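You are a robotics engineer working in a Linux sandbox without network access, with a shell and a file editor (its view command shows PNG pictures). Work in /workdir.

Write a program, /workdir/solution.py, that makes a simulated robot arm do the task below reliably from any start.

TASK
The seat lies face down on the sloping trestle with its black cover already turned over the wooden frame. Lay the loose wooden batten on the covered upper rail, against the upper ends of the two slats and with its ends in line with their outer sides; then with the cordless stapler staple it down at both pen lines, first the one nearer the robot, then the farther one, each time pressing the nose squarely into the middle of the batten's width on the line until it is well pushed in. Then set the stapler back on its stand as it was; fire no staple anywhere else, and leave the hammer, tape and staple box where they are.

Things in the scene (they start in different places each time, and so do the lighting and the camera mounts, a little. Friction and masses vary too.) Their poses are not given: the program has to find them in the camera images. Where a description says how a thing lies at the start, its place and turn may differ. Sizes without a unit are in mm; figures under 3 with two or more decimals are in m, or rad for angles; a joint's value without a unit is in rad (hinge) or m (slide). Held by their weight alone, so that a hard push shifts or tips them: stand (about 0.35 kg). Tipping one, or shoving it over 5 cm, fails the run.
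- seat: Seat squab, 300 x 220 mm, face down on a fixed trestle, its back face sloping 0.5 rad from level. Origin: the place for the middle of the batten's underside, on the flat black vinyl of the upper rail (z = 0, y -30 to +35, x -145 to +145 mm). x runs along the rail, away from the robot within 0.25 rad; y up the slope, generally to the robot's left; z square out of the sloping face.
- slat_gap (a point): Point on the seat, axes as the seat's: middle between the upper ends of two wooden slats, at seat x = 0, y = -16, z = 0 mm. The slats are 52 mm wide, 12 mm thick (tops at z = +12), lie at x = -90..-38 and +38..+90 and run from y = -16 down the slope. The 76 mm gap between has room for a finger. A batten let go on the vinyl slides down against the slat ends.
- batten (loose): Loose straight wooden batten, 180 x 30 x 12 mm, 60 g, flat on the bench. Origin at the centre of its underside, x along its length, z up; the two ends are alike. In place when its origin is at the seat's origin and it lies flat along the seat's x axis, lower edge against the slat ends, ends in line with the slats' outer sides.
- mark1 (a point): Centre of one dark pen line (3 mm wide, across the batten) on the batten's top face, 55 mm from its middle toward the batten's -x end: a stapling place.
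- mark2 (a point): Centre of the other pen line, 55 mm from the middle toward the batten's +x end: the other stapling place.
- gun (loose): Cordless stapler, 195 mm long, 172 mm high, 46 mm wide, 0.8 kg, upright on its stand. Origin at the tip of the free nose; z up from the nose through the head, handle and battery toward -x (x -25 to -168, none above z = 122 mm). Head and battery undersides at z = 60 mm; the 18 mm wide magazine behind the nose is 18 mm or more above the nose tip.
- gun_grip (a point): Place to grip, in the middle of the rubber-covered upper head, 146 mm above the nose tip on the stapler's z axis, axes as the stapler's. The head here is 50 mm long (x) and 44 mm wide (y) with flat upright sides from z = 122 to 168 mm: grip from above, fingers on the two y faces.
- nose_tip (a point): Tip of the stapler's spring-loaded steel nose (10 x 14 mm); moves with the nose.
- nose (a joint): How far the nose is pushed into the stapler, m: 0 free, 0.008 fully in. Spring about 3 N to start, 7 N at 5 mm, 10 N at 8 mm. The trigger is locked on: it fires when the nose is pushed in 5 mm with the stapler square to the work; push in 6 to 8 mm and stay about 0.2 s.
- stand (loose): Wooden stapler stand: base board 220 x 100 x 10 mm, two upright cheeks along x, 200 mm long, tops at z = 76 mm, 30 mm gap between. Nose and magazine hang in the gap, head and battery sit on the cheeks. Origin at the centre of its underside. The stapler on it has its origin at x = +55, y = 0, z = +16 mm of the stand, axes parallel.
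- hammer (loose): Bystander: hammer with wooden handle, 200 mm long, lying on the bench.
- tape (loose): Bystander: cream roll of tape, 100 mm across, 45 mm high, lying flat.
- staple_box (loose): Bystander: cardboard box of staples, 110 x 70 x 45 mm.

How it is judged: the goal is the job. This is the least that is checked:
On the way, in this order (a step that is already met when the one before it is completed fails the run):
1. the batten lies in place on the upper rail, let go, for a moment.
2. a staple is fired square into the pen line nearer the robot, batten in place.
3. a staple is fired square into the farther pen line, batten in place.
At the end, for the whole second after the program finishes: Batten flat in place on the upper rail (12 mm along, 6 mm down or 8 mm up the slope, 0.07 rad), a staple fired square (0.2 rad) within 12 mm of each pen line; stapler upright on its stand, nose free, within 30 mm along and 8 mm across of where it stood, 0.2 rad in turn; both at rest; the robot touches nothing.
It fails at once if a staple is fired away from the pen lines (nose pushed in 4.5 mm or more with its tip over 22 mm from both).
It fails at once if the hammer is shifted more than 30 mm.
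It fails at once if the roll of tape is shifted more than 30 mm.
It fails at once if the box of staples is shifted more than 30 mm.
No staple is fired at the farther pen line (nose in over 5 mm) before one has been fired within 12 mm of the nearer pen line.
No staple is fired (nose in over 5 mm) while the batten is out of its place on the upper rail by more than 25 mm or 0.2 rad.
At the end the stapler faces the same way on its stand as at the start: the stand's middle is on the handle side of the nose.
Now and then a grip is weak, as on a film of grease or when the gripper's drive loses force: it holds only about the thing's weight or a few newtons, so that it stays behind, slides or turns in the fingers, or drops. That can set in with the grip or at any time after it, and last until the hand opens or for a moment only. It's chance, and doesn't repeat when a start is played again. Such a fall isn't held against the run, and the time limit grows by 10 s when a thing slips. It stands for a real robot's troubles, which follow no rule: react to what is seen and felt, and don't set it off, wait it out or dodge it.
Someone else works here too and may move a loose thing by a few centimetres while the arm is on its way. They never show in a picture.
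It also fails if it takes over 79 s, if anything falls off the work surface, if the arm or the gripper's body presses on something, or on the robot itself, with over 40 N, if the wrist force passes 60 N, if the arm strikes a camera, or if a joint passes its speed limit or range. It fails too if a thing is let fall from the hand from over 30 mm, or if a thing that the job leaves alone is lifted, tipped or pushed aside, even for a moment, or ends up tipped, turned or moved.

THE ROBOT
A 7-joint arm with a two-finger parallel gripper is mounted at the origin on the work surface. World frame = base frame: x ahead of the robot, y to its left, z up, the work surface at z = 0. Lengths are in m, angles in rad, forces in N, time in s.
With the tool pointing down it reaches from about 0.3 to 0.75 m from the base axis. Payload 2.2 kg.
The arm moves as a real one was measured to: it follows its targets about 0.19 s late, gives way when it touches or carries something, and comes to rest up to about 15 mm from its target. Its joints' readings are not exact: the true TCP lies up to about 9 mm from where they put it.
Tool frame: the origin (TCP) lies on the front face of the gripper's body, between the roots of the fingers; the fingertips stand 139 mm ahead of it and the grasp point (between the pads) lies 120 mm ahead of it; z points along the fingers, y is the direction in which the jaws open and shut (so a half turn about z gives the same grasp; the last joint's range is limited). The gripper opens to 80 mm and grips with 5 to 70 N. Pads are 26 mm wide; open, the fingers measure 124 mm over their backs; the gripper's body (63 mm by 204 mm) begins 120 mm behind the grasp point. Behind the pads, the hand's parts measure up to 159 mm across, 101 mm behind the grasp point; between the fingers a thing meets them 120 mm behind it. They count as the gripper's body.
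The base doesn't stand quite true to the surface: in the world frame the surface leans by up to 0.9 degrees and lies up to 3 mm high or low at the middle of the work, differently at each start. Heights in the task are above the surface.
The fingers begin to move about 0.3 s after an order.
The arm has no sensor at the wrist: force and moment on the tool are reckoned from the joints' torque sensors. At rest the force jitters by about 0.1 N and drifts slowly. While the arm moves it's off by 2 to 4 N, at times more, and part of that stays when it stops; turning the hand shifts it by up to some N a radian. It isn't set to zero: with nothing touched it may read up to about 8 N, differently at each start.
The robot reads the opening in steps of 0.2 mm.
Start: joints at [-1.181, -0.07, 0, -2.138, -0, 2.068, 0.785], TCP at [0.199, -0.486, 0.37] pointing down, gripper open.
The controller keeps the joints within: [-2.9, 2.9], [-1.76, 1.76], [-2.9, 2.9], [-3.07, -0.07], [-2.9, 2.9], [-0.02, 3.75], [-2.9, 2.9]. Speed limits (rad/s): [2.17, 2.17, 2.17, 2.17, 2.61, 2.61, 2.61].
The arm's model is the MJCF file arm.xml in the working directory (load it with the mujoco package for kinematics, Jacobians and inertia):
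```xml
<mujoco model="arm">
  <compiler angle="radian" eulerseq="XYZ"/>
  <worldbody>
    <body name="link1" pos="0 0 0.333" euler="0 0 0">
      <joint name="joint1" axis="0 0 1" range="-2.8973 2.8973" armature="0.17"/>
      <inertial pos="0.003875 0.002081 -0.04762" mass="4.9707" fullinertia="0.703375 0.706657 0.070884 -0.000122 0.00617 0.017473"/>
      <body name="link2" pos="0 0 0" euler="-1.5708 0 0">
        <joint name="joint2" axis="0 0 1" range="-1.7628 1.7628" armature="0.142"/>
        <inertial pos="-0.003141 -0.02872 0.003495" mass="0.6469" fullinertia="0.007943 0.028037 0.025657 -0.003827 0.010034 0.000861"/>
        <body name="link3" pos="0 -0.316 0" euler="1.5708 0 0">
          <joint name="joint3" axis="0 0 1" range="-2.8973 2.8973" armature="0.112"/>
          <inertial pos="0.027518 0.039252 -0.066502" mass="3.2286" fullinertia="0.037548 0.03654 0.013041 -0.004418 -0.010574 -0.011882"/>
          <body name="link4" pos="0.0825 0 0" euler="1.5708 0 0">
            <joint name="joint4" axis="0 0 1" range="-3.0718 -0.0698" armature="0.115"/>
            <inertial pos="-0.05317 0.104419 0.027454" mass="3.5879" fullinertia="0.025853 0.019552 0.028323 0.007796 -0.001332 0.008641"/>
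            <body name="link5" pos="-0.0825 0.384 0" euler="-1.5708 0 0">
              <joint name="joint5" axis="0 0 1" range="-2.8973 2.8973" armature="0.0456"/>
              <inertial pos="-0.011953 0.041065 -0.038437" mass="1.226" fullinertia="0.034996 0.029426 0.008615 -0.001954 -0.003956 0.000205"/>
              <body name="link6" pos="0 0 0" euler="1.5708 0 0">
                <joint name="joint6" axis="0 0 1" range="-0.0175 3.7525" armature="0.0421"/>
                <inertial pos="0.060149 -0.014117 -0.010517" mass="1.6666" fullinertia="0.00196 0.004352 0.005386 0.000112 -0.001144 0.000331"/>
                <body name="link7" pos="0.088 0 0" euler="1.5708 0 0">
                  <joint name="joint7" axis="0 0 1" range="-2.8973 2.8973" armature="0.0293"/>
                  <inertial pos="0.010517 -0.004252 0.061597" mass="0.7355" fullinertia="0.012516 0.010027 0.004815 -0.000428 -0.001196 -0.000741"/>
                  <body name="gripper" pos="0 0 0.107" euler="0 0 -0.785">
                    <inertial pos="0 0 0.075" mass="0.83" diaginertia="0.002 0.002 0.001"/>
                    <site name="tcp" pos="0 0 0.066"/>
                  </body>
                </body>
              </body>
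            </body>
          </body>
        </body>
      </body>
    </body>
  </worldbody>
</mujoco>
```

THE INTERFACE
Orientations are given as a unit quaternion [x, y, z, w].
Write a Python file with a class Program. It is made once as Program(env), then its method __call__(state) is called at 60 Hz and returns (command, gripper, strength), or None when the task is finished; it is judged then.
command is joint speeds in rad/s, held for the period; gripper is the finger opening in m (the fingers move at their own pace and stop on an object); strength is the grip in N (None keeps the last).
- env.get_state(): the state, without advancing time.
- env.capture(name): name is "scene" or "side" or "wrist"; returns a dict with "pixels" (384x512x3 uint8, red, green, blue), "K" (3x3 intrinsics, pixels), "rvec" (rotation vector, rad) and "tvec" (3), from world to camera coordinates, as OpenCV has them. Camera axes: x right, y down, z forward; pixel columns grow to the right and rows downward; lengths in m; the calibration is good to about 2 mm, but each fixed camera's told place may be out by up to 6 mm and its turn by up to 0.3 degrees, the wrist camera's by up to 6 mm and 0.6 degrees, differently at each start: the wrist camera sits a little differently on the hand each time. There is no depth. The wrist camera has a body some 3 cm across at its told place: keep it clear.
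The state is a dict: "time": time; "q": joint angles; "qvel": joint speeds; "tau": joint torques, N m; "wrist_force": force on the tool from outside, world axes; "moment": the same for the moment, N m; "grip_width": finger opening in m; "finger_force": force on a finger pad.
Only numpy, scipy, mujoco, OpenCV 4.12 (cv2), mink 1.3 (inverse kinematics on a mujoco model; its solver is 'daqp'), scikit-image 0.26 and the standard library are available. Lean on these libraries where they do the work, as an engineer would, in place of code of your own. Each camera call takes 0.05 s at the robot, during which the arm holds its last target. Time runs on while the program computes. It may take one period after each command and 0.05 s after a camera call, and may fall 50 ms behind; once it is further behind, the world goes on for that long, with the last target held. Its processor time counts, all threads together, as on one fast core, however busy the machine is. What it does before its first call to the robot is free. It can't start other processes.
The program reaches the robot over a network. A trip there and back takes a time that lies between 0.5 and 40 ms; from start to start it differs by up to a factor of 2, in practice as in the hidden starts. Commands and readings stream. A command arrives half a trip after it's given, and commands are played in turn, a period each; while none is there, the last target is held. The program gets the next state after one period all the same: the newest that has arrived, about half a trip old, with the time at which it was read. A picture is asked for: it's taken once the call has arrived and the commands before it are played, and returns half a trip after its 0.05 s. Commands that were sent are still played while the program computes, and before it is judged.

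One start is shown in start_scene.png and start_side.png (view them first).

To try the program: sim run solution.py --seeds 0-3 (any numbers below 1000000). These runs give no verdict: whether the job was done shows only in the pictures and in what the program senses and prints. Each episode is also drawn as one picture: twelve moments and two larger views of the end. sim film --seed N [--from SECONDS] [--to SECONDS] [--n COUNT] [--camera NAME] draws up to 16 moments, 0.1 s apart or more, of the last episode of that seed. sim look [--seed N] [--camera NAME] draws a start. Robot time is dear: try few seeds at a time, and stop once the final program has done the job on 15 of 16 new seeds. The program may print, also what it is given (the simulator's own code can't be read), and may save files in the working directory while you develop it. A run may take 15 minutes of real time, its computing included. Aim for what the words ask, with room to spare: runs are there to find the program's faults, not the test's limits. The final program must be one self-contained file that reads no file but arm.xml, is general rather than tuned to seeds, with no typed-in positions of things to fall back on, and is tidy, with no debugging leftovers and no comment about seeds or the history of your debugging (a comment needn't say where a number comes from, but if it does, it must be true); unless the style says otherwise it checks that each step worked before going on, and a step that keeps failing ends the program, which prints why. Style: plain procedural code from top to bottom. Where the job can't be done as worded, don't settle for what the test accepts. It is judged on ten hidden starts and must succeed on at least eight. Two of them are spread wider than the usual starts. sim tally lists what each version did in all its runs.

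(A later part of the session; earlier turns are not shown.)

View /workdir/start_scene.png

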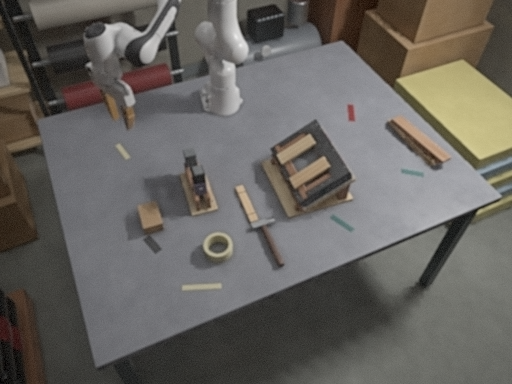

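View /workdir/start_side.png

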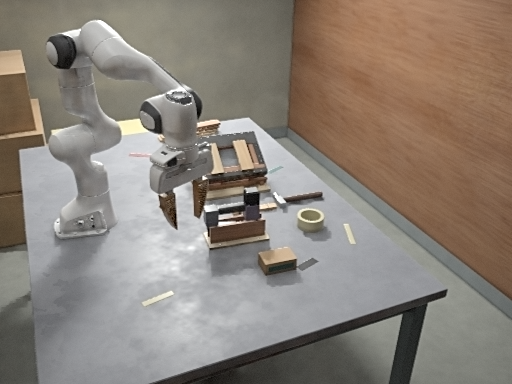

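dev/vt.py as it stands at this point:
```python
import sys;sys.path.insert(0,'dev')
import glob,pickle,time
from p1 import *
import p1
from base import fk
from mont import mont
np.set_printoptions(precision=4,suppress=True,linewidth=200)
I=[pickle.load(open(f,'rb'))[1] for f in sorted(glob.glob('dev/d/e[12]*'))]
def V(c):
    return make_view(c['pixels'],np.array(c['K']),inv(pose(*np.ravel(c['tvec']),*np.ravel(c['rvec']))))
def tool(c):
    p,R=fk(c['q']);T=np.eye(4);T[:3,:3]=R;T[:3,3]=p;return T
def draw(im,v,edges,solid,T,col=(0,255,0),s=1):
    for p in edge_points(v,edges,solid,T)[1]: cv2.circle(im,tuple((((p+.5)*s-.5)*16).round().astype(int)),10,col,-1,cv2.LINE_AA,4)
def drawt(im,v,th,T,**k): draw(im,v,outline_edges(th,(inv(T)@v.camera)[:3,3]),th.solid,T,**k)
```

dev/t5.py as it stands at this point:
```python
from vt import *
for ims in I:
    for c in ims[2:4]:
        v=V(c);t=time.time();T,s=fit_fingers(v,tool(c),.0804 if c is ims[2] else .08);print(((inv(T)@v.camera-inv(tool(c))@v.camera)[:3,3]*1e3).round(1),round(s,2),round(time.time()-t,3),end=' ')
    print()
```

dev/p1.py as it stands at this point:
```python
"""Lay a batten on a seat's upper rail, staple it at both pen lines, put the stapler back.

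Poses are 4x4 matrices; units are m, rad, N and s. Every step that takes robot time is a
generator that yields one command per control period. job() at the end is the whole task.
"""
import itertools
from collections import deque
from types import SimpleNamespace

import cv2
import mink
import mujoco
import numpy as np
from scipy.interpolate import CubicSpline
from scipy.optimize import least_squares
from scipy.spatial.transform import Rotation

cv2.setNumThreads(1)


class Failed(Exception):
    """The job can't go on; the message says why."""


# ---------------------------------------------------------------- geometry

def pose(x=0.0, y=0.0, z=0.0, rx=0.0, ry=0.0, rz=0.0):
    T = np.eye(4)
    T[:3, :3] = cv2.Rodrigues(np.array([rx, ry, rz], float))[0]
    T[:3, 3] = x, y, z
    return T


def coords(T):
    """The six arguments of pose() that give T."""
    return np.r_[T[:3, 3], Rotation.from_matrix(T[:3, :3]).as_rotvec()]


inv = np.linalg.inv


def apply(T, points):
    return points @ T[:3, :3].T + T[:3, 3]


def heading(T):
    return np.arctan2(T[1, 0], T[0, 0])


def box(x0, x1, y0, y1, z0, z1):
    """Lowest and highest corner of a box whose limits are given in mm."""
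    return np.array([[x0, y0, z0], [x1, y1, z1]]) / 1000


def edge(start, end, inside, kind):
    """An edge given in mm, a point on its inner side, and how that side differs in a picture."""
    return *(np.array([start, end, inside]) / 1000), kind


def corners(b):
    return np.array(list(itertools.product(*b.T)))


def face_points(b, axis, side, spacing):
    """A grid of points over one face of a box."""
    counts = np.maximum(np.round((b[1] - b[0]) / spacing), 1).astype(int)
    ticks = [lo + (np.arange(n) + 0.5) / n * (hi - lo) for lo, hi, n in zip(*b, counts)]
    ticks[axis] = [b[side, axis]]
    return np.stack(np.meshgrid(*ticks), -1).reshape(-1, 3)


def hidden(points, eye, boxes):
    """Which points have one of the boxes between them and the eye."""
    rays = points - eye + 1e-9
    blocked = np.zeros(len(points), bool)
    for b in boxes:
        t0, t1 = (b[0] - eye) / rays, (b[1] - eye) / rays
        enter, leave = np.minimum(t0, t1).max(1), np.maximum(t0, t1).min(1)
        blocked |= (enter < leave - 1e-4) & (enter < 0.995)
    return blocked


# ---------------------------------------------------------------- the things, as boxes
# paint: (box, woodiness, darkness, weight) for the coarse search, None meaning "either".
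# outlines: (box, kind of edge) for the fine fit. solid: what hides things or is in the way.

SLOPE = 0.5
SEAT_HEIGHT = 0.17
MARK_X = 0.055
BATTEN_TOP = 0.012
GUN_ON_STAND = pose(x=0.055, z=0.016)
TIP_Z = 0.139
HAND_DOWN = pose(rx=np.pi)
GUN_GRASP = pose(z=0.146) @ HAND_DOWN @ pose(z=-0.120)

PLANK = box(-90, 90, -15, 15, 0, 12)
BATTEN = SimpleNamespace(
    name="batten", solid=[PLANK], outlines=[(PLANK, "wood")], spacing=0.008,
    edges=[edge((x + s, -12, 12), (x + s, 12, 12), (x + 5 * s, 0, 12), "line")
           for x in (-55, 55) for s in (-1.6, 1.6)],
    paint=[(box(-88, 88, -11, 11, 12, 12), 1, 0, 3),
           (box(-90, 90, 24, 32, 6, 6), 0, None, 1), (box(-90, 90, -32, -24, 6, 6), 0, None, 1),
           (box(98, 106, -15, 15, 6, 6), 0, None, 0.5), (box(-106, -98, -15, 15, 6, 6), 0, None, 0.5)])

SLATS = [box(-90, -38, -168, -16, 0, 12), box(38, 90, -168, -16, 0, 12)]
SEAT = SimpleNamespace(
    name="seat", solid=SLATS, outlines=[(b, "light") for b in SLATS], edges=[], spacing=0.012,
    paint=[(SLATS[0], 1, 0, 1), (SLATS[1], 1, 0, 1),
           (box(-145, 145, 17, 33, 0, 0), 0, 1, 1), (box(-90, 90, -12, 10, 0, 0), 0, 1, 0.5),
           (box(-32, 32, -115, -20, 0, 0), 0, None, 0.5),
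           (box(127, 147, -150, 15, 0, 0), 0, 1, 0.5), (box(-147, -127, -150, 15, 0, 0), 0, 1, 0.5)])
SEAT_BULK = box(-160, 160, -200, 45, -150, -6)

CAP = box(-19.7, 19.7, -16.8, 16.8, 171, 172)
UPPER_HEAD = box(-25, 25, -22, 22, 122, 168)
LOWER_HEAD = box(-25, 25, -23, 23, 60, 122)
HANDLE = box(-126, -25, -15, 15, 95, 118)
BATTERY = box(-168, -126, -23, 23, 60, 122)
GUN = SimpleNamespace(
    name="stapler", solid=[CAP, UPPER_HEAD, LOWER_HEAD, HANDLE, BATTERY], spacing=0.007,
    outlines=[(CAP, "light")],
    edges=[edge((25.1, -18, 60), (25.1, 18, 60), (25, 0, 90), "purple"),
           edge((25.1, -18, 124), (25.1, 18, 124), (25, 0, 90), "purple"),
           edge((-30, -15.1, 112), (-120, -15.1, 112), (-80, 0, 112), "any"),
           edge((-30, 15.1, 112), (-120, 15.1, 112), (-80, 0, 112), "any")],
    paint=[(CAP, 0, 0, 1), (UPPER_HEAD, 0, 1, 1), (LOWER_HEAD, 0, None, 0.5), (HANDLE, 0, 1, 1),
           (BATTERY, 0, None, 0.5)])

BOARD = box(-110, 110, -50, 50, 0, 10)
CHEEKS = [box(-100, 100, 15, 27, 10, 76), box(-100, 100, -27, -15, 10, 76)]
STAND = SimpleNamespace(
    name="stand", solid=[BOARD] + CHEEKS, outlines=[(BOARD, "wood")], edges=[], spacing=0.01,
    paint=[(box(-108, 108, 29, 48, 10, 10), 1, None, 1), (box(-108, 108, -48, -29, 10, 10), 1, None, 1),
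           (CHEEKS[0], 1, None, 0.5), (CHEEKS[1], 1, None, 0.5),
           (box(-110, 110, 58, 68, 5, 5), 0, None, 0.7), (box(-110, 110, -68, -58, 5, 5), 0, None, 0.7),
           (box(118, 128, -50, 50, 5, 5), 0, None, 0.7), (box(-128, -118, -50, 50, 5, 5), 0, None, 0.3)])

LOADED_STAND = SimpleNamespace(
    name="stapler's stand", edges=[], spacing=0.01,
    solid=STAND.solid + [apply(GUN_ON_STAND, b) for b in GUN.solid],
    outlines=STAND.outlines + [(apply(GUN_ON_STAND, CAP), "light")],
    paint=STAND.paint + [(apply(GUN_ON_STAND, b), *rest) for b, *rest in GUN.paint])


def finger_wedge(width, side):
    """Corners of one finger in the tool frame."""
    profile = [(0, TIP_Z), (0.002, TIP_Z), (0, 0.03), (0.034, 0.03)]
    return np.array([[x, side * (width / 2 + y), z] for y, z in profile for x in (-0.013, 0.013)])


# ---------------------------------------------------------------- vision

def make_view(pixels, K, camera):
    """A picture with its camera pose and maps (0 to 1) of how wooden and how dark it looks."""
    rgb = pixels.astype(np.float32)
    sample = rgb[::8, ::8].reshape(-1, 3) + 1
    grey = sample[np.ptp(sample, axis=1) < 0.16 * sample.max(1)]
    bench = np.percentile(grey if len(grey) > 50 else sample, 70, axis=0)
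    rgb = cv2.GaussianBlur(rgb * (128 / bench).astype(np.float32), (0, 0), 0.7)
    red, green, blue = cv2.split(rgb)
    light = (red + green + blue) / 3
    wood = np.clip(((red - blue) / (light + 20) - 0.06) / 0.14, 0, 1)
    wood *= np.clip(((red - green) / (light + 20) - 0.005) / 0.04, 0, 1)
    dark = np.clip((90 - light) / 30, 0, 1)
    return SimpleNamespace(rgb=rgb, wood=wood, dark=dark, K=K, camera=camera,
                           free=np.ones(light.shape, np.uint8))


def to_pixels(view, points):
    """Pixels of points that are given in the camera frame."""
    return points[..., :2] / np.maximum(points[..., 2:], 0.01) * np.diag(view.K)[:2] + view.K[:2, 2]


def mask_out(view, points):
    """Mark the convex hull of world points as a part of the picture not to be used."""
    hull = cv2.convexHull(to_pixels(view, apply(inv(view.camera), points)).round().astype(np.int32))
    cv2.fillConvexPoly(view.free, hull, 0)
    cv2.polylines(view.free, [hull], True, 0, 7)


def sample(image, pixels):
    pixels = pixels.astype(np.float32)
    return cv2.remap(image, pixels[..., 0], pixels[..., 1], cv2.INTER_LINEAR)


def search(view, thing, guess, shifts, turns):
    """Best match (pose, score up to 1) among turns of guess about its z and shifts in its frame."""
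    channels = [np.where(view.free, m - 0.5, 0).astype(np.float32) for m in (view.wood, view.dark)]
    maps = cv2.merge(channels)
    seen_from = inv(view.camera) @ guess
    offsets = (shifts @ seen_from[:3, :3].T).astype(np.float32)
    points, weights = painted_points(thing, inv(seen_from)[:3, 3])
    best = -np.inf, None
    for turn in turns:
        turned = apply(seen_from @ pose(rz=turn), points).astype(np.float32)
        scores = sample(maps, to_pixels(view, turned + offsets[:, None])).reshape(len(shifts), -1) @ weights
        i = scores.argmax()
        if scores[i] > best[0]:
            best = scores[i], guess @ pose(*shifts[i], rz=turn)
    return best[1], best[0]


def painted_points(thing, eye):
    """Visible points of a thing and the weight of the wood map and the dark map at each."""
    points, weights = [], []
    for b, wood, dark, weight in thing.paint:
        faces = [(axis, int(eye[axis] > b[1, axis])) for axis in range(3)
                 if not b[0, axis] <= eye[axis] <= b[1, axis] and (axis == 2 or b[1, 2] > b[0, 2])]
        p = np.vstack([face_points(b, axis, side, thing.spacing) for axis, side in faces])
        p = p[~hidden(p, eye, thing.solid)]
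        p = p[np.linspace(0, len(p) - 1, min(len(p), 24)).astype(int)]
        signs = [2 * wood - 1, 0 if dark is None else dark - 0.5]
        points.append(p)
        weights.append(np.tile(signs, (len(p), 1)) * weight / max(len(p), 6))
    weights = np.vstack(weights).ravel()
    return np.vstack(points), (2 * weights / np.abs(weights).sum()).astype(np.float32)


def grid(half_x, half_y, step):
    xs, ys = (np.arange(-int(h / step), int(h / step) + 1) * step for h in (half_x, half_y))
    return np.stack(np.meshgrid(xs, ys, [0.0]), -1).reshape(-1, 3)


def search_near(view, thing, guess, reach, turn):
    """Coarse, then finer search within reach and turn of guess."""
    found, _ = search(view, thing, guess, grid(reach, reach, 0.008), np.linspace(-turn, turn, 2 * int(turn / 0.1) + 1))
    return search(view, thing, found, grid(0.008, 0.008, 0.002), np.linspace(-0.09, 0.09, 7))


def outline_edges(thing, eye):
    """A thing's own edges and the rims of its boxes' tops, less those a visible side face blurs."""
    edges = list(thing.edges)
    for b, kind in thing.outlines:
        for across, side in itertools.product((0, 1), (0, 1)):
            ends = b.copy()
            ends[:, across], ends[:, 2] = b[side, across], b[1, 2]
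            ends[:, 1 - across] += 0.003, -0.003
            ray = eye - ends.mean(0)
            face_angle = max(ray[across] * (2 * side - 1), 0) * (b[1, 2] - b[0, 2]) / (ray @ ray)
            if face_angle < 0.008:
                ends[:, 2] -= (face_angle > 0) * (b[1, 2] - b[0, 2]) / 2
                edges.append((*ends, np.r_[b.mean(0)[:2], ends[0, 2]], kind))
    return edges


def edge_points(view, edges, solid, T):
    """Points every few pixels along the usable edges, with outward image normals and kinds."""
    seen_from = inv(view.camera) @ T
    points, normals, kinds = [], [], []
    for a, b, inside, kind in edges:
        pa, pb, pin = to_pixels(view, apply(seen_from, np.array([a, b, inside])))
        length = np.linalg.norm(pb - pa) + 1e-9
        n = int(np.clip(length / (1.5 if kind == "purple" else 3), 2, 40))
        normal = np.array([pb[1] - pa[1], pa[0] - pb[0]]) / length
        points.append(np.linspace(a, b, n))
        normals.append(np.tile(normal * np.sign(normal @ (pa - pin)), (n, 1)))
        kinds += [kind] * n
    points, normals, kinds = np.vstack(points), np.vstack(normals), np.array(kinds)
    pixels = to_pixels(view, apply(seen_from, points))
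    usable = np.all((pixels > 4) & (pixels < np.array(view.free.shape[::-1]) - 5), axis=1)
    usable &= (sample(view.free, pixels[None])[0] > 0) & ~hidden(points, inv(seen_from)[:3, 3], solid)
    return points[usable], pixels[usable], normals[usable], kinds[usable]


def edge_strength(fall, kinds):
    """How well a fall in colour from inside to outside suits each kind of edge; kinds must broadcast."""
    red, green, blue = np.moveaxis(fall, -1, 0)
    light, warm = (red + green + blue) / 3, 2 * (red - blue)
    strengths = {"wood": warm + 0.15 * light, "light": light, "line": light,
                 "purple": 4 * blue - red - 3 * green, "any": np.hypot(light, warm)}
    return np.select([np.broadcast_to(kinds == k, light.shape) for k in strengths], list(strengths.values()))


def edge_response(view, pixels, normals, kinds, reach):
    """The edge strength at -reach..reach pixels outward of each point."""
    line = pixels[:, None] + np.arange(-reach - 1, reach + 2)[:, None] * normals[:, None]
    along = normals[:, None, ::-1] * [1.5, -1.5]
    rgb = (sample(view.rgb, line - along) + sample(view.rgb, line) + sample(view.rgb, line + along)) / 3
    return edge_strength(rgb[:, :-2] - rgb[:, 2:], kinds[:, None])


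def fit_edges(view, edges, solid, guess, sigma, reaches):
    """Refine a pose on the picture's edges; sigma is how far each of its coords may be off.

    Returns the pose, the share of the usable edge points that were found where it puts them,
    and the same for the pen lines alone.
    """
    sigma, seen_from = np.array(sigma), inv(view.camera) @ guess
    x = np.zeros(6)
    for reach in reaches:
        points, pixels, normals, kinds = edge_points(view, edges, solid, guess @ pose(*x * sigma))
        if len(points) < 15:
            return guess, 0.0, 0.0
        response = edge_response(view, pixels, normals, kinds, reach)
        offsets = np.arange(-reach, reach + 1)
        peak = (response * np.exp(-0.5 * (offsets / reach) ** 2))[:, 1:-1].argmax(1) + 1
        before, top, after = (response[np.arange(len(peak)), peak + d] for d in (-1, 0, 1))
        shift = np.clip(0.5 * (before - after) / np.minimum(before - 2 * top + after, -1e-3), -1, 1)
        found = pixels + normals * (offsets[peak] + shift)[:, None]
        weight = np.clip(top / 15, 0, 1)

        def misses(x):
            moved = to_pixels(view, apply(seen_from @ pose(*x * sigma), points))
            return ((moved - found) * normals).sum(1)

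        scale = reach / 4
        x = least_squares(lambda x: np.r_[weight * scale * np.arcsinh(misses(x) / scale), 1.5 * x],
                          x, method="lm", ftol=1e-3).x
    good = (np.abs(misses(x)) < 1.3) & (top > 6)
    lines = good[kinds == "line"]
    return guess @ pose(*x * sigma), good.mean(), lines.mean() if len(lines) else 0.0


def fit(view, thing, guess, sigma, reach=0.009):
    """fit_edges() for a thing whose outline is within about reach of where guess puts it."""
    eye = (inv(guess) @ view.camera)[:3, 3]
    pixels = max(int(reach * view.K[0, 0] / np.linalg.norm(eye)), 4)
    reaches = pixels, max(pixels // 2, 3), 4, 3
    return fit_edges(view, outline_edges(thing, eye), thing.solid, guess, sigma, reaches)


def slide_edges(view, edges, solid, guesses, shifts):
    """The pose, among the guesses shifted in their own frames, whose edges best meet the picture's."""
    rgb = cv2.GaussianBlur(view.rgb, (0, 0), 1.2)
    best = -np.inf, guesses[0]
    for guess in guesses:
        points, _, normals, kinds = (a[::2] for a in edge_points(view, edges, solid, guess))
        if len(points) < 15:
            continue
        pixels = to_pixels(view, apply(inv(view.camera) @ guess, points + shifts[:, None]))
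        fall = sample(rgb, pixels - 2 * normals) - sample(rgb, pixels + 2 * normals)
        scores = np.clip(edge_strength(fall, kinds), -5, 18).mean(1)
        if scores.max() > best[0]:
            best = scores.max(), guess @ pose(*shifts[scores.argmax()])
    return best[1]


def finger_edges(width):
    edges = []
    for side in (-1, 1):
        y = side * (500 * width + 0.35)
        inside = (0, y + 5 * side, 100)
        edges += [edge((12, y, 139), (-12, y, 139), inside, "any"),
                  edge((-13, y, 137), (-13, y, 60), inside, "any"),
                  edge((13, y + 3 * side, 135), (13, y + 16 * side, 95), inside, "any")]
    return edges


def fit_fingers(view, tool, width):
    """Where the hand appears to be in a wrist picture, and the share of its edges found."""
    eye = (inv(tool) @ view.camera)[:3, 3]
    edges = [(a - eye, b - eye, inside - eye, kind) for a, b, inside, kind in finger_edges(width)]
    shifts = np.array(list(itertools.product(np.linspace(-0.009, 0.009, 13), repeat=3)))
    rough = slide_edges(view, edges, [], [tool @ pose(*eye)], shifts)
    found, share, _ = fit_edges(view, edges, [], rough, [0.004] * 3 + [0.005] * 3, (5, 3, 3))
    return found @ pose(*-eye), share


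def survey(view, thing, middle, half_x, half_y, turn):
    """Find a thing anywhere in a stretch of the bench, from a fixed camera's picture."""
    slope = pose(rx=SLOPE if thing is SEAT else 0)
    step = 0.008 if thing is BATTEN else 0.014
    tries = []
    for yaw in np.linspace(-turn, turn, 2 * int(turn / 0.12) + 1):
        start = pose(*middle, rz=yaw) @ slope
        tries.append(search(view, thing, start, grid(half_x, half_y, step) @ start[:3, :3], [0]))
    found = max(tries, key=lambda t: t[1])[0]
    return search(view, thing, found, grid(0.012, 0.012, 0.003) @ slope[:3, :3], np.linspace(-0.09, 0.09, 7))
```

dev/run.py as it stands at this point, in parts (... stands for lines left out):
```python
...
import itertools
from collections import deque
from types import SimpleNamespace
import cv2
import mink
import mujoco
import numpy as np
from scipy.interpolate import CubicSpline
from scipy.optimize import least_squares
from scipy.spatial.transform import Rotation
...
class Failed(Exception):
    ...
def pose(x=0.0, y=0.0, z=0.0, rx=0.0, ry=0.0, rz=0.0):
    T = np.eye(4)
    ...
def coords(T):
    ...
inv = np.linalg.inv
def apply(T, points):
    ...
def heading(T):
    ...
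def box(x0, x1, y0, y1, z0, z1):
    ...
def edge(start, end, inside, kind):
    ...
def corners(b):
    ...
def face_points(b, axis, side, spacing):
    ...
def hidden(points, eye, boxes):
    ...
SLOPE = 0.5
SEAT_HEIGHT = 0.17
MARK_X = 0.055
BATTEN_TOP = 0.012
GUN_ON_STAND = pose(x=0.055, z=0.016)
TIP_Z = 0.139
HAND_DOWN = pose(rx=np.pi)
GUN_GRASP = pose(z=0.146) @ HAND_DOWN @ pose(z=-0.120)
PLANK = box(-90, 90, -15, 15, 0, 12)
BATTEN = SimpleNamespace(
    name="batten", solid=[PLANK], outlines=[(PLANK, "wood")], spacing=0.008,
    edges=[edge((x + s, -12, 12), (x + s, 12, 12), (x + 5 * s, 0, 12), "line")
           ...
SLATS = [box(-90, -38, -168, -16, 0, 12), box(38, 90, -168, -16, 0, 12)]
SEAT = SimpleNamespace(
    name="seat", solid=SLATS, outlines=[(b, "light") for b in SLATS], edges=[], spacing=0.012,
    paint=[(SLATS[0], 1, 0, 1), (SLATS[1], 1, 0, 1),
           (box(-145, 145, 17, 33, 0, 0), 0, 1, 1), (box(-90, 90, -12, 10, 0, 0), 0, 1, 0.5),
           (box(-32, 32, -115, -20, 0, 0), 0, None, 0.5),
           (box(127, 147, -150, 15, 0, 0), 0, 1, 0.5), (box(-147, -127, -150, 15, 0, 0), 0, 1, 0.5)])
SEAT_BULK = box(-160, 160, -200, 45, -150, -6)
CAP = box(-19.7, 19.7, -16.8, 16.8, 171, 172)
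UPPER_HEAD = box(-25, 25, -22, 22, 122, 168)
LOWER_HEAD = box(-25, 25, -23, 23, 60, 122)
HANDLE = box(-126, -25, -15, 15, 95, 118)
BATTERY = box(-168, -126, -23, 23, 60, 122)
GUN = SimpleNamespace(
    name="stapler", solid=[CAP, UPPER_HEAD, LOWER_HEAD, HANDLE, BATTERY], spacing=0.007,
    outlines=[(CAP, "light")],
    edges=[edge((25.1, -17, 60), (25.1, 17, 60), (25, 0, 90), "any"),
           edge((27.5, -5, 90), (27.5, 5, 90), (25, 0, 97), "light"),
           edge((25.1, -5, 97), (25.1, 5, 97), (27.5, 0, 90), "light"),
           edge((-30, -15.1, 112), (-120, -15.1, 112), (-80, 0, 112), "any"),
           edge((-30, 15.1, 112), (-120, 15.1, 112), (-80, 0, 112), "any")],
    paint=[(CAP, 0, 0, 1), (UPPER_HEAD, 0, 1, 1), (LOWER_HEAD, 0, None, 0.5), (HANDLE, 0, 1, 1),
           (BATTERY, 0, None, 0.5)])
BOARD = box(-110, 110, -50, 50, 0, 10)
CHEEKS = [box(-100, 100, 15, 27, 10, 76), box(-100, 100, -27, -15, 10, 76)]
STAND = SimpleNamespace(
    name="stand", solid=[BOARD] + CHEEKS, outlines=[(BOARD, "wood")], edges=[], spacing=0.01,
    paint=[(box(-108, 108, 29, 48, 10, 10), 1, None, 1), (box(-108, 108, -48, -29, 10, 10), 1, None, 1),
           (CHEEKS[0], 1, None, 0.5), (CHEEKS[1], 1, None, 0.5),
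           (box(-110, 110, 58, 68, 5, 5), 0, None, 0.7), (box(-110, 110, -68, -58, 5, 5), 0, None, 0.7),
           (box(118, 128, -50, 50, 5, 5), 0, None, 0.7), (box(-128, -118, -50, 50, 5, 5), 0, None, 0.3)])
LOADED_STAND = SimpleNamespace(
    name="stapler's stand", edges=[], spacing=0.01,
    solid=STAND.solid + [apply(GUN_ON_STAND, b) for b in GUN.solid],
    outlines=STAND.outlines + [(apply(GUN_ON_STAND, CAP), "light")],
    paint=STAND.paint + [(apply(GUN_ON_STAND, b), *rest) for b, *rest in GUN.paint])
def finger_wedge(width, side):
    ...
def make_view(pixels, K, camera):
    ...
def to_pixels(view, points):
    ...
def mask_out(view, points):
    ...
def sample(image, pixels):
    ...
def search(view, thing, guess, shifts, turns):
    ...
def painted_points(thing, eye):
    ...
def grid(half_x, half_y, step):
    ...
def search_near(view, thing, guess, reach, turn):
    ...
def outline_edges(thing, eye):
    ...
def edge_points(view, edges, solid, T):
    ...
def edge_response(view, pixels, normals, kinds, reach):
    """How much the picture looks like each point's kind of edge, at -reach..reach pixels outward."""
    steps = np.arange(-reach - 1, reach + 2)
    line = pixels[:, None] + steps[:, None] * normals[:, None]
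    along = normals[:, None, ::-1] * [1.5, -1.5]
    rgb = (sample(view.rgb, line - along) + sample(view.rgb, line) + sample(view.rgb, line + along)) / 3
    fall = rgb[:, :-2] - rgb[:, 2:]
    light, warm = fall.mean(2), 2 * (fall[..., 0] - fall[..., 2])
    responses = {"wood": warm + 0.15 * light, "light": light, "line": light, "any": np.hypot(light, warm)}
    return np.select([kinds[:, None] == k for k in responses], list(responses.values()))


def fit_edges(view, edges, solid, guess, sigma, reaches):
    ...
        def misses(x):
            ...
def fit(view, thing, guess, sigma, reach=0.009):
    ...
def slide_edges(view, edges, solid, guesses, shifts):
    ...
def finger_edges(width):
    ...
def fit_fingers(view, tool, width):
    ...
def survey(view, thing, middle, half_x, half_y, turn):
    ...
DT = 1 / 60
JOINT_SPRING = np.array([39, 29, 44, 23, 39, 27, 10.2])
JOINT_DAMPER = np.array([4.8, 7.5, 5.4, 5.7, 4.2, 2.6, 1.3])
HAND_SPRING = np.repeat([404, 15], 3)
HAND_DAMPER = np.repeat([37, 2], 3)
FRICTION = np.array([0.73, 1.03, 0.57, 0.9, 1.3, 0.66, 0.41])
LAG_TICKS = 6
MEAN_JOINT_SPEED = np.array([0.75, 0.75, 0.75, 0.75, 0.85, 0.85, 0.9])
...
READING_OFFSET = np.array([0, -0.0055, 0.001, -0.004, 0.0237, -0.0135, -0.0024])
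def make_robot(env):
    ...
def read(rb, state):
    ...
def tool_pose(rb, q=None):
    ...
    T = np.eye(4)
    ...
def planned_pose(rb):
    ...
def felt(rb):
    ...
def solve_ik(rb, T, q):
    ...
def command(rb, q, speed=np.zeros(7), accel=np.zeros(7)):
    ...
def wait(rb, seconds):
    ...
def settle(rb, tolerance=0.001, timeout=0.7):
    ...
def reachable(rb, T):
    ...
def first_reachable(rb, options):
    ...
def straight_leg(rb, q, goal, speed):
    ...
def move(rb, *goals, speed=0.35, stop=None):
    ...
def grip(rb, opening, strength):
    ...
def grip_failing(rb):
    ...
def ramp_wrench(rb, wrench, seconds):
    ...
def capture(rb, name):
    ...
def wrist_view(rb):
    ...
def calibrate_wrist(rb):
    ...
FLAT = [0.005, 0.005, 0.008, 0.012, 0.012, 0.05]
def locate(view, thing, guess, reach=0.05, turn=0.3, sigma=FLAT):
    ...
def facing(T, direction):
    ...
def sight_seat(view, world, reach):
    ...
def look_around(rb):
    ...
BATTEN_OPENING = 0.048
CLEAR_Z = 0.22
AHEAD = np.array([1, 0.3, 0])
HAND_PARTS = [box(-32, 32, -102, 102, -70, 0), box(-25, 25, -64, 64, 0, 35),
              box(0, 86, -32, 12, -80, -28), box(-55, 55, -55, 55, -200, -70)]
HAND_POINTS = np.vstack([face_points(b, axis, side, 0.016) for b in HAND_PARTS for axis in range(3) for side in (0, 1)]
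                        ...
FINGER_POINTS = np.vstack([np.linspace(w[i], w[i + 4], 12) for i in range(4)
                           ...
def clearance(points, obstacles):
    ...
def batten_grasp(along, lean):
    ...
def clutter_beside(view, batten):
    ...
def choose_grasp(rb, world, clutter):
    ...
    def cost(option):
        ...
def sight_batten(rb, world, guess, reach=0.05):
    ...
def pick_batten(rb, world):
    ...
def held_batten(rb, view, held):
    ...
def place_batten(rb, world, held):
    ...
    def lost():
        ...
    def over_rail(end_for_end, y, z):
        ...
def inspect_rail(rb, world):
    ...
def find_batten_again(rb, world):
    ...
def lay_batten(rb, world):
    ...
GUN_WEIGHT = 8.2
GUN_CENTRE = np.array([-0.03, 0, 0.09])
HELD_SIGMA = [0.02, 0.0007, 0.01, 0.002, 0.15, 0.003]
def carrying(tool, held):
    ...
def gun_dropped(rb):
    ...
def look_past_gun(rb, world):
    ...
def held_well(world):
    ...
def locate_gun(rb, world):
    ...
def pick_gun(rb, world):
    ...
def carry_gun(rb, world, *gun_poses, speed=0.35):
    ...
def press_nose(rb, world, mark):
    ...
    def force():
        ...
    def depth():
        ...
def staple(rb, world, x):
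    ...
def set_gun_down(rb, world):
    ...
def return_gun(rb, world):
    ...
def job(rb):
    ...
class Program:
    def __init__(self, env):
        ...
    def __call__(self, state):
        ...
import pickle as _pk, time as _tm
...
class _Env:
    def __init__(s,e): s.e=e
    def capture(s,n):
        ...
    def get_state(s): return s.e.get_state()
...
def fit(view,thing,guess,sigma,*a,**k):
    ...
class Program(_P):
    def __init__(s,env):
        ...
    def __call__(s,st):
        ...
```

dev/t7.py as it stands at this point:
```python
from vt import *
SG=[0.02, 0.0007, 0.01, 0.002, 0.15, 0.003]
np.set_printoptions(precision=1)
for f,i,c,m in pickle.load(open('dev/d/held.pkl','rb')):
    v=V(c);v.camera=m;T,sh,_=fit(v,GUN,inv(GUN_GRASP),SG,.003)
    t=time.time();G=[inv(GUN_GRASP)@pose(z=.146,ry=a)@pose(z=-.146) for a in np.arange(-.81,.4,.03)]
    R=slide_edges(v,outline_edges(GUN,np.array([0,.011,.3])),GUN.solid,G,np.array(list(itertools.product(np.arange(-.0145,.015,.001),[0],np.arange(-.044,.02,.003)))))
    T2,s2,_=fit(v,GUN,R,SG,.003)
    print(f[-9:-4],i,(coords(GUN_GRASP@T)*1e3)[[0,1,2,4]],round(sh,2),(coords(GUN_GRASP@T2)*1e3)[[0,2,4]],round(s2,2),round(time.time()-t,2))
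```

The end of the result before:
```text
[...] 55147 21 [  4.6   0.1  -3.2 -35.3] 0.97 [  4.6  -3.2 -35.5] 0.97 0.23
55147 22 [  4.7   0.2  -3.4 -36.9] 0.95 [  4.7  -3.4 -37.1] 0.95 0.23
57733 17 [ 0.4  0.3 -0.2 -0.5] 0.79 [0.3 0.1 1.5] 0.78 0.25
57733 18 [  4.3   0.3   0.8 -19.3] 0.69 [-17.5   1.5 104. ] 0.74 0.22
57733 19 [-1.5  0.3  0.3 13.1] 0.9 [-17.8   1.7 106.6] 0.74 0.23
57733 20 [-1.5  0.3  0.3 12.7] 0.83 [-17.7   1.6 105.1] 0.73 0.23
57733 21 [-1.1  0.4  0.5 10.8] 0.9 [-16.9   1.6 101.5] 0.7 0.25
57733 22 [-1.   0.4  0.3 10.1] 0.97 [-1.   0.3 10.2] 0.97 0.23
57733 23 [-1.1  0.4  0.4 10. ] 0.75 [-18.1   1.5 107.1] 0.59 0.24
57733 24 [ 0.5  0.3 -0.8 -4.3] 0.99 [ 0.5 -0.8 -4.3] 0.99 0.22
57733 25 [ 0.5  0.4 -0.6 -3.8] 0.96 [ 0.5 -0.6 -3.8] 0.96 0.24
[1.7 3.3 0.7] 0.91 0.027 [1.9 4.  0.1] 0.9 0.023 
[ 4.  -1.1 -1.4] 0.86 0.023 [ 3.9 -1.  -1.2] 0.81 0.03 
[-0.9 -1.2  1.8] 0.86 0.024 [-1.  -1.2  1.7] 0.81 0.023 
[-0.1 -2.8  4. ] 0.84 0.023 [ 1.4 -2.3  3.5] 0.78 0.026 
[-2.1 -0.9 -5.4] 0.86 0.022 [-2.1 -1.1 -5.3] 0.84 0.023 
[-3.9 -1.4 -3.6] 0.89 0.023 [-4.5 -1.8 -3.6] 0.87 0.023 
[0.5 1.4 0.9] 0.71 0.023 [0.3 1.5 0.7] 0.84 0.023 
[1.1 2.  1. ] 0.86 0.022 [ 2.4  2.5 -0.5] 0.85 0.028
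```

```bash
cd /workdir; cat > dev/t8.py <<'E'
from vt import *
SG=[0.02, 0.0007, 0.01, 0.002, 0.15, 0.003];A=[]
np.set_printoptions(precision=0,linewidth=250)
for f,i,c,m in pickle.load(open('dev/d/held.pkl','rb')):
    if (f[-9:-4],i) not in [('57733',18),('57733',19),('57733',17),('47039',15),('83242',12),('92838',15)]: continue
    v=V(c);v.camera=m;T=inv(GUN_GRASP)
    u=to_pixels(v,apply(inv(m)@inv(GUN_GRASP),np.array([[.025,0,.06],[.025,0,.124]])));print(f[-9:-4],i,u[:,1].round(1).tolist());u=u[0].astype(int)
    p=v.rgb[u[1]-5:u[1]+30,u[0]-25:u[0]-14].mean(1);print(p.mean(1),p[:,2]-p[:,1],p[:,2]-p[:,0],sep='\n')
    im=cv2.resize(c['pixels'],None,fx=4,fy=4,interpolation=cv2.INTER_CUBIC);drawt(im,v,GUN,T,s=4);A.append(im[4*(u[1]-35):4*(u[1]+85),4*(u[0]-70):4*(u[0]+70)])
mont(A,'pics/m0.png',3)
E
python dev/t8.py
```

View /workdir/pics/m0.png

```text
83242 12 [164.5, 183.3]
[95. 96. 96. 89. 67. 54. 58. 61. 61. 61. 61. 62. 62. 63. 64. 64. 64. 64. 64. 64. 61. 55. 51. 52. 55. 50. 37. 31. 35. 36. 30. 29. 33. 39. 34.]
[-11. -10.  -9.  -8.  -7.  -5.  -4.  -3.  -3.  -3.  -3.  -3.  -3.  -3.  -3.  -3.  -3.  -3.  -2.  -1.  -0.   1.   2.   3.   2.   1.  -0.  -1.  -1.  -2.  -2.  -2.  -1.  -1.  -1.]
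[-23. -22. -20. -18. -15. -13. -11. -10. -10. -10. -10. -10. -11. -11. -11. -11. -11. -10. -10.  -8.  -7.  -5.  -3.  -2.  -2.  -2.  -3.  -3.  -3.  -3.  -3.  -3.  -3.  -3.  -3.]
92838 15 [168.3, 189.0]
[67. 66. 66. 65. 65. 65. 64. 64. 64. 63. 63. 62. 58. 53. 51. 50. 49. 44. 42. 42. 39. 27. 19. 16. 16. 16. 17. 19. 22. 21. 17. 16. 15. 15. 16.]
[ 5.  5.  5.  5.  5.  5.  5.  5.  5.  5.  5.  6.  6.  7.  7.  7.  7.  7.  6.  5.  3.  2.  1. -0. -0. -1. -1. -1. -1. -1. -1. -1. -1. -1. -1.]
[ 3.  4.  4.  4.  4.  4.  3.  3.  4.  4.  4.  4.  4.  4.  5.  5.  5.  5.  4.  3.  2.  1.  0. -0. -1. -1. -1. -1. -1. -1. -1. -1. -1. -1. -1.]
47039 15 [168.3, 189.0]
[91. 92. 94. 94. 88. 70. 64. 64. 64. 63. 63. 62. 61. 61. 61. 60. 60. 59. 57. 57. 55. 49. 41. 37. 39. 44. 41. 24. 16. 22. 35. 29. 25. 18. 22.]
[-13. -13. -12. -11. -10.  -9.  -7.  -6.  -6.  -5.  -5.  -4.  -4.  -4.  -4.  -3.  -3.  -3.  -2.  -1.  -0.   1.   2.   3.   3.   3.   1.  -0.  -1.  -2.  -2.  -2.  -2.  -2.  -2.]
[-25. -24. -24. -22. -21. -19. -17. -15. -14. -14. -13. -13. -12. -12. -12. -11. -11. -10.  -9.  -8.  -6.  -4.  -2.  -1.  -0.  -0.  -1.  -2.  -3.  -4.  -4.  -4.  -4.  -4.  -4.]
57733 17 [169.4, 190.8]
[61. 60. 60. 61. 65. 72. 74. 74. 74. 73. 73. 72. 72. 72. 72. 73. 73. 73. 74. 74. 74. 73. 67. 58. 52. 50. 54. 53. 31. 18. 20. 26. 25. 20. 18.]
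[-11. -11. -10.  -9.  -7.  -5.  -3.  -1.  -0.  -0.  -0.   0.   0.   0.   0.   0.   1.   1.   1.   1.   2.   2.   3.   4.   4.   4.   3.   2.   1.  -0.  -1.  -1.  -1.  -1.  -1.]
[-27. -27. -26. -24. -21. -18. -15. -12. -11. -10. -10. -10.  -9.  -9.  -8.  -8.  -7.  -6.  -6.  -5.  -4.  -3.  -1.  -0.   1.   1.   1.   0.  -1.  -2.  -2.  -1.  -1.  -1.  -1.]
57733 18 [169.4, 190.8]
[111. 114. 103.  64.  55.  67.  72.  72.  71.  70.  69.  67.  66.  66.  65.  64.  64.  63.  63.  63.  62.  61.  55.  48.  44.  42.  44.  44.  24.  15.  22.  34.  25.  14.  15.]
[-11.  -9.  -7.  -6.  -5.  -4.  -3.  -3.  -4.  -3.  -3.  -3.  -3.  -3.  -2.  -2.  -2.  -2.  -2.  -1.  -1.   1.   2.   3.   3.   3.   3.   1.  -0.  -1.  -2.  -1.  -1.  -2.  -1.]
[-25. -21. -18. -15. -13. -12. -12. -13. -14. -14. -13. -13. -12. -12. -12. -11. -11. -11. -10. -10.  -9.  -7.  -6.  -4.  -3.  -2.  -2.  -3.  -4.  -4.  -4.  -4.  -3.  -3.  -3.]
57733 19 [169.4, 190.8]
[102. 102. 102. 102.  97.  81.  69.  67.  67.  66.  66.  65.  64.  63.  64.  64.  64.  64.  64.  63.  62.  61.  55.  49.  45.  43.  44.  41.  24.  16.  22.  32.  27.  17.  17.]
[-10. -10. -10.  -9.  -8.  -7.  -5.  -4.  -3.  -2.  -2.  -2.  -1.  -1.  -1.  -1.  -1.  -1.  -1.  -1.   0.   1.   2.   3.   4.   4.   4.   2.   1.  -1.  -1.  -1.  -1.  -2.  -1.]
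[-23. -23. -22. -21. -20. -18. -16. -14. -13. -12. -11. -10. -10. -10. -10. -10. -10. -10.  -9.  -9.  -8.  -6.  -4.  -2.  -1.  -0.  -1.  -1.  -2.  -3.  -4.  -3.  -3.  -3.  -3.]
```

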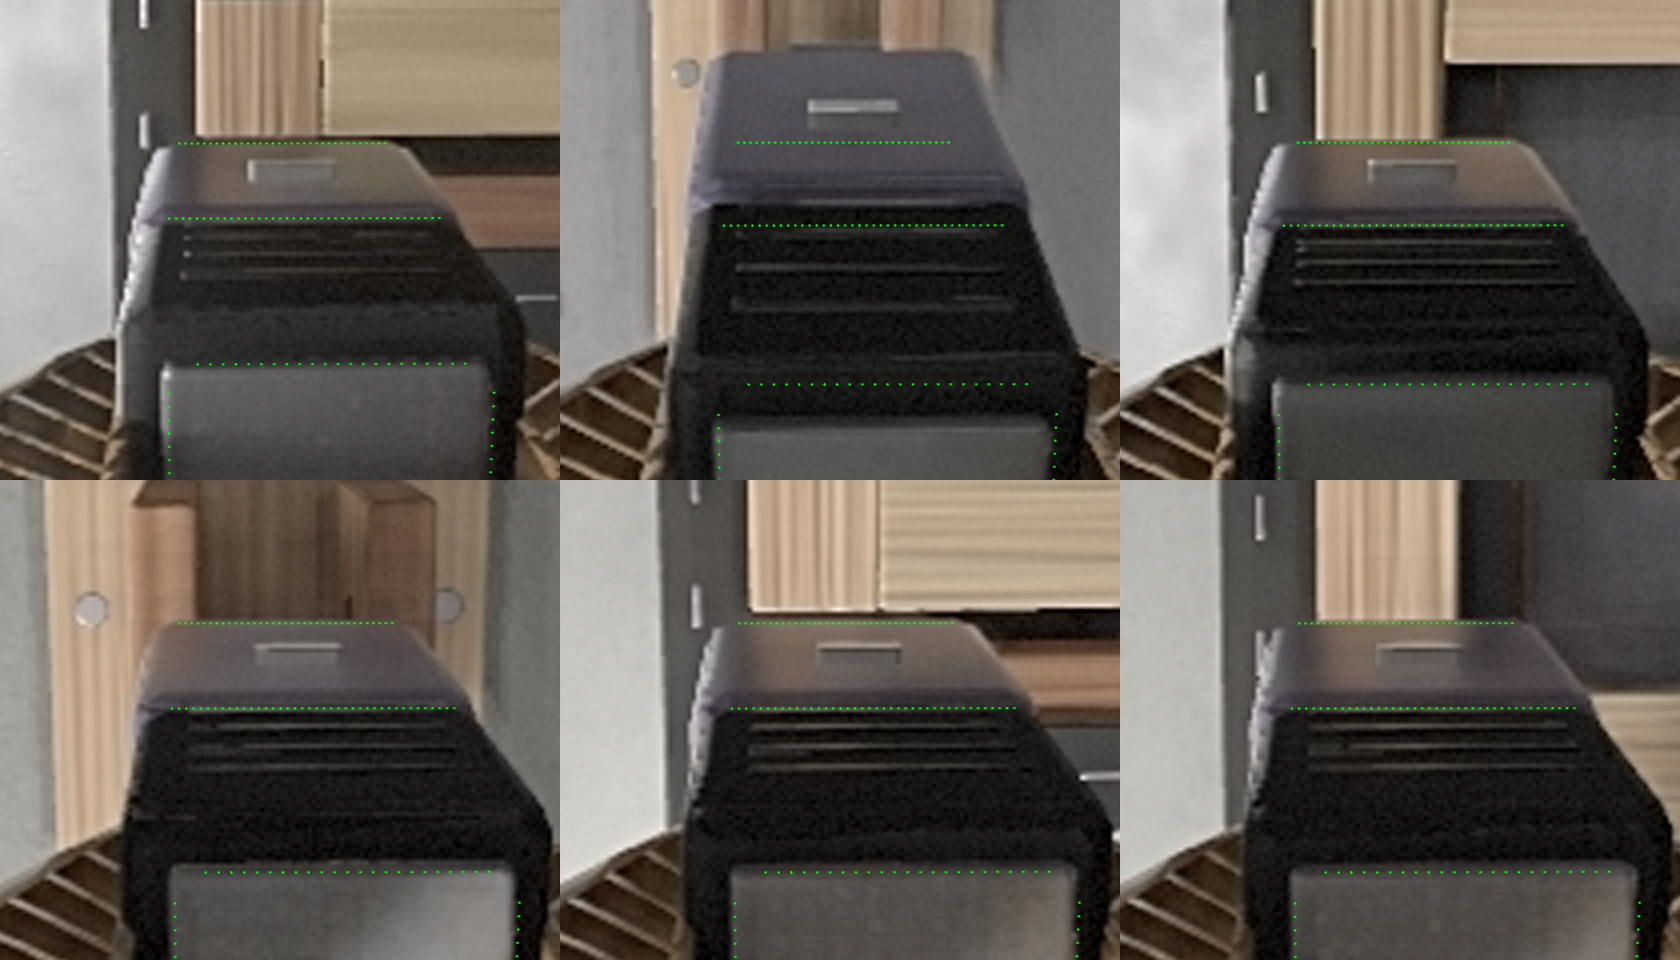

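```bash
cd /workdir; python - <<'E'
def rep(s,a,b):
    assert a in s,a
    return s.replace(a,b)
s=open('dev/p1.py').read()
i=s.index('    edges=[edge((25.1, -18');j=s.index('           edge((-30, -15.1')
s=s[:i]+'''    edges=[edge((25.1, -18, 60), (25.1, 18, 60), (25, 0, 90), "any"),
           edge((25.1, -18, 125), (25.1, 18, 125), (25, 0, 90), "light"),
           edge((25.1, -22, 64), (25.1, -22, 120), (25, 0, 90), "any"),
'''+s[j:]
s=rep(s,'''"line": light,
                 "purple": 4 * blue - red - 3 * green, "any"''','''"line": light, "any"''')
s=rep(s,'length / (1.5 if kind == "purple" else 3), 2, 40','length / 2, 2, 32')
s=rep(s,'''def fit_edges(view, edges, solid, guess, sigma, reaches):
    """Refine a pose on the picture's edges; sigma is how far each of its coords may be off.
''','''def fit_edges(view, edges, solid, guess, sigma, reaches, pivot):
    """Refine a pose on the picture's edges; sigma is how far each coord may be off, about pivot.
''')
s=rep(s,'''    sigma, seen_from = np.array(sigma), inv(view.camera) @ guess
''','''    def change(x):
        T = pose(*x * sigma)
        T[:3, 3] += pivot - T[:3, :3] @ pivot
        return T

    seen_from = inv(view.camera) @ guess
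''').replace("guess @ pose(*x * sigma)","guess @ change(x)").replace("seen_from @ pose(*x * sigma)","seen_from @ change(x)")
s=rep(s,"sigma, reach=0.009):","sigma, reach=0.009, pivot=np.zeros(3)):")
s=rep(s,"guess, sigma, reaches)\n","guess, sigma, reaches, pivot)\n")
i=s.index("    eye = (inv(tool) @ view.camera)");j=s.index("def survey")
s=s[:i]+'''    edges, eye = finger_edges(width), (inv(tool) @ view.camera)[:3, 3]
    shifts = np.array(list(itertools.product(np.linspace(-0.009, 0.009, 13), repeat=3)))
    rough = slide_edges(view, edges, [], [tool], shifts)
    return fit_edges(view, edges, [], rough, [0.004] * 3 + [0.005] * 3, (5, 3, 3), eye)[:2]


'''+s[j:]
open('dev/p1.py','w').write(s)
E
sed -i 's/SG=\[.*\]$/SG=[0.002, 0.0007, 0.004, 0.002, 0.05, 0.003];PV=np.array([0,0,.146])/; s/SG,.003)/SG,.003,PV)/g; s/np.arange(-.0145,.015,.001)/np.arange(-.0125,.013,.0015)/' dev/t7.py; python dev/t7.py; python dev/t5.py
```

```text
14662 11 [ 0.7  0.7  0.5 -1.8] 0.92 [ 0.7  0.5 -1.8] 0.92 0.14
14662 12 [ 0.8  0.6  0.4 -2.9] 0.94 [ 0.8  0.4 -2.9] 0.94 0.15
14662 14 [0.4 0.4 1.9 5.5] 0.96 [0.4 1.9 5.5] 0.96 0.16
14662 16 [0.3 0.5 1.7 5. ] 0.99 [0.3 1.7 5.1] 0.99 0.16
14662 17 [0.6 0.5 1.6 2.8] 0.97 [0.6 1.7 2.9] 0.97 0.16
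14662 19 [ 0.7  0.6  1.  -0.6] 0.93 [ 0.7  1.  -0.5] 0.93 0.16
14662 20 [ 1.1  0.7  1.1 -3.2] 0.91 [ 1.1  1.2 -3.1] 0.91 0.16
14662 22 [ 1.4  0.5  2.  -0.4] 0.95 [ 1.7  2.1 -1.8] 0.95 0.17
14662 23 [ 0.7  0.6  0.3 -2.5] 0.93 [ 0.7  0.3 -2.6] 0.92 0.15
14662 24 [ 0.8  0.6  0.2 -3.3] 0.94 [ 0.8  0.2 -3.4] 0.94 0.16
83242 11 [-0.1  0.6 -0.9 -2.7] 0.97 [-0.1 -0.9 -2.7] 0.97 0.17
83242 12 [  1.5   0.5  -0.5 -11.2] 0.96 [  1.5  -0.6 -11.4] 0.96 0.18
83242 13 [-0.1  0.5 -0.7 -2. ] 1.0 [-0.1 -0.8 -2.1] 0.99 0.17
83242 14 [ 0.1  0.5 -0.7 -3.7] 0.98 [ 0.1 -0.8 -3.8] 0.98 0.17
83242 15 [ 0.   0.4 -0.7 -3. ] 0.99 [ 0.  -0.8 -3.1] 0.98 0.17
83242 16 [-0.2  0.8 -0.7 -1.6] 1.0 [-0.1 -0.8 -1.8] 0.99 0.18
83242 17 [ 0.1  0.8 -0.8 -3.4] 0.96 [ 0.1 -0.8 -3.5] 0.96 0.16
83242 18 [-0.2  0.6 -1.  -2.1] 0.94 [-0.2 -1.  -2.2] 0.94 0.15
83242 19 [-0.1  0.7 -1.  -2.9] 0.96 [-0.1 -1.1 -3. ] 0.96 0.17
84187 11 [-0.6  0.3 -0.2  2.4] 0.95 [-0.6 -0.3  2.2] 0.95 0.14
84187 12 [-1.   0.3  0.2  6.8] 0.95 [-1.   0.1  6.7] 0.95 0.15
84187 13 [-1.5  0.2  0.3  9.8] 0.95 [-1.5  0.4  9.8] 0.95 0.17
84187 14 [-1.2  0.2  0.4  8.4] 0.95 [-1.2  0.5  8.4] 0.95 0.17
84187 15 [-0.7  0.3  0.3  4.8] 0.98 [-0.7  0.2  4.7] 0.98 0.17
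84187 16 [-0.8  0.1  0.2  5.2] 0.99 [-0.8  0.3  5.2] 0.99 0.16
84187 17 [-0.7  0.2  0.3  4.5] 0.98 [-0.7  0.3  4.6] 0.98 0.15
84187 18 [-0.4  0.3 -0.1  1.9] 0.98 [-39.5  -3.8 214.2] 0.74 0.17
84187 19 [-0.5  0.3 -0.2  2.2] 0.96 [-39.5  -3.9 214.3] 0.75 0.16
92838 8 [ 0.2  0.7 -0.1  3.7] 0.87 [ 0.2 -0.1  3.7] 0.87 0.15
92838 9 [ 1.2  0.6 -0.3 -3.8] 0.86 [ 1.2 -0.3 -3.9] 0.86 0.17
92838 10 [ 1.2  0.6 -0.4 -4.4] 0.86 [ 1.2 -0.5 -4.5] 0.86 0.12
92838 11 [ 1.   0.6 -0.6 -3.9] 0.86 [ 1.  -0.6 -3.9] 0.87 0.12
92838 12 [ 1.2  0.6 -0.9 -6.3] 0.95 [ 1.1 -1.  -6.3] 0.95 0.12
92838 13 [ 1.2  0.6 -1.  -6.8] 0.94 [ 1.2 -1.  -6.8] 0.94 0.12
92838 14 [-7.4  0.5 -1.3 43.3] 0.65 [  27.1   -0.7 -184.2] 0.83 0.12
92838 15 [-7.4  0.5 -1.3 43.2] 0.64 [  27.    -0.8 -183.7] 0.86 0.12
47039 11 [-0.2  0.7 -0.5  4.3] 0.89 [-0.2 -0.5  4.2] 0.91 0.12
47039 12 [ 0.9  0.5 -1.1 -6.2] 0.9 [ 0.9 -1.2 -6.4] 0.89 0.11
47039 13 [ 0.1  0.5 -1.3 -2. ] 0.97 [ 0.1 -1.4 -2.1] 0.97 0.12
47039 14 [ 0.1  0.6 -0.5  1.8] 0.94 [ 0.1 -0.6  1.6] 0.94 0.12
47039 15 [ 0.1  0.5 -0.8  0.8] 0.98 [-0.  -0.7  1.7] 0.97 0.12
47039 16 [-0.2  0.6 -0.5  4. ] 0.94 [-0.2 -0.5  4.5] 0.94 0.12
47039 17 [-0.2  0.6 -0.2  4.9] 0.93 [-0.2 -0.2  4.8] 0.93 0.12
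47039 18 [ 0.1  0.6 -1.2 -0.8] 0.92 [ 0.1 -1.3 -1. ] 0.92 0.12
47039 19 [ 0.1  0.6 -1.3 -0.9] 0.94 [ 0.1 -1.3 -1. ] 0.94 0.12
55147 14 [-0.3  0.4 -1.1 -0.7] 0.98 [-0.3 -1.1 -0.7] 0.98 0.12
55147 15 [  4.    0.3  -2.3 -27.5] 0.98 [  4.1  -2.3 -27.7] 0.98 0.13
55147 16 [  4.    0.2  -2.3 -27.6] 1.0 [  4.   -2.4 -27.9] 1.0 0.13
55147 17 [  4.2   0.2  -2.1 -28.7] 1.0 [  4.2  -2.1 -29. ] 1.0 0.12
55147 18 [  4.1   0.3  -2.3 -27.9] 0.95 [  4.1  -2.3 -28. ] 0.95 0.12
55147 19 [  4.    0.2  -2.4 -27.8] 1.0 [  4.1  -2.4 -27.9] 1.0 0.12
55147 20 [  4.2   0.2  -2.2 -28.8] 1.0 [  4.3  -2.2 -28.9] 1.0 0.12
55147 21 [  4.3   0.2  -2.8 -31.8] 0.96 [  4.3  -2.9 -31.5] 0.96 0.12
55147 22 [  4.2   0.3  -2.9 -31.3] 0.94 [  4.2  -3.1 -31.8] 0.96 0.12
57733 17 [-0.4  0.5 -0.   5.2] 0.91 [-0.4 -0.1  5. ] 0.91 0.12
57733 18 [ 0.7  0.5  0.4 -0.7] 0.6 [-29.8   0.9 170.5] 0.84 0.12
57733 19 [-0.5  0.4  0.3  7.2] 0.92 [-31.    1.3 178.7] 0.78 0.13
57733 20 [0.1 0.4 0.2 2.6] 0.93 [-29.7   1.2 170.3] 0.84 0.13
57733 21 [-0.3  0.5  1.2  7. ] 0.86 [-29.4   1.1 169.1] 0.88 0.13
57733 22 [-0.6  0.6  0.2  7.9] 0.98 [-0.6  0.4  8.1] 0.95 0.13
57733 23 [-0.3  0.6  0.3  4.8] 0.85 [-29.4   1.  168.5] 0.86 0.12
57733 24 [ 0.3  0.4 -0.8 -3. ] 0.91 [ 0.3 -0.8 -3.1] 0.91 0.13
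57733 25 [ 0.2  0.6 -0.7 -2. ] 0.9 [ 0.2 -0.7 -2.1] 0.9 0.12
[1.6 3.2 0.7] 0.88 0.022 [1.8 4.2 0.2] 0.87 0.019 
[ 3.8 -1.3 -1.3] 0.82 0.02 [ 3.7 -1.1 -1.4] 0.79 0.02 
[-1.  -1.3  1.9] 0.82 0.02 [-1.1 -1.4  1.7] 0.78 0.02 
[-0.3 -2.9  4. ] 0.82 0.02 [ 1.  -2.2  3.4] 0.83 0.021 
[-2.2 -1.  -5.3] 0.85 0.019 [-2.2 -1.2 -5.4] 0.81 0.019 
[-4.  -1.3 -3.5] 0.88 0.02 [-4.6 -1.7 -3.6] 0.82 0.02 
[-0.5  0.7  0.9] 0.82 0.02 [-0.5  0.8  0.8] 0.84 0.019 
[1.  1.8 1. ] 0.84 0.02 [ 2.2  2.5 -0.4] 0.86 0.02
```

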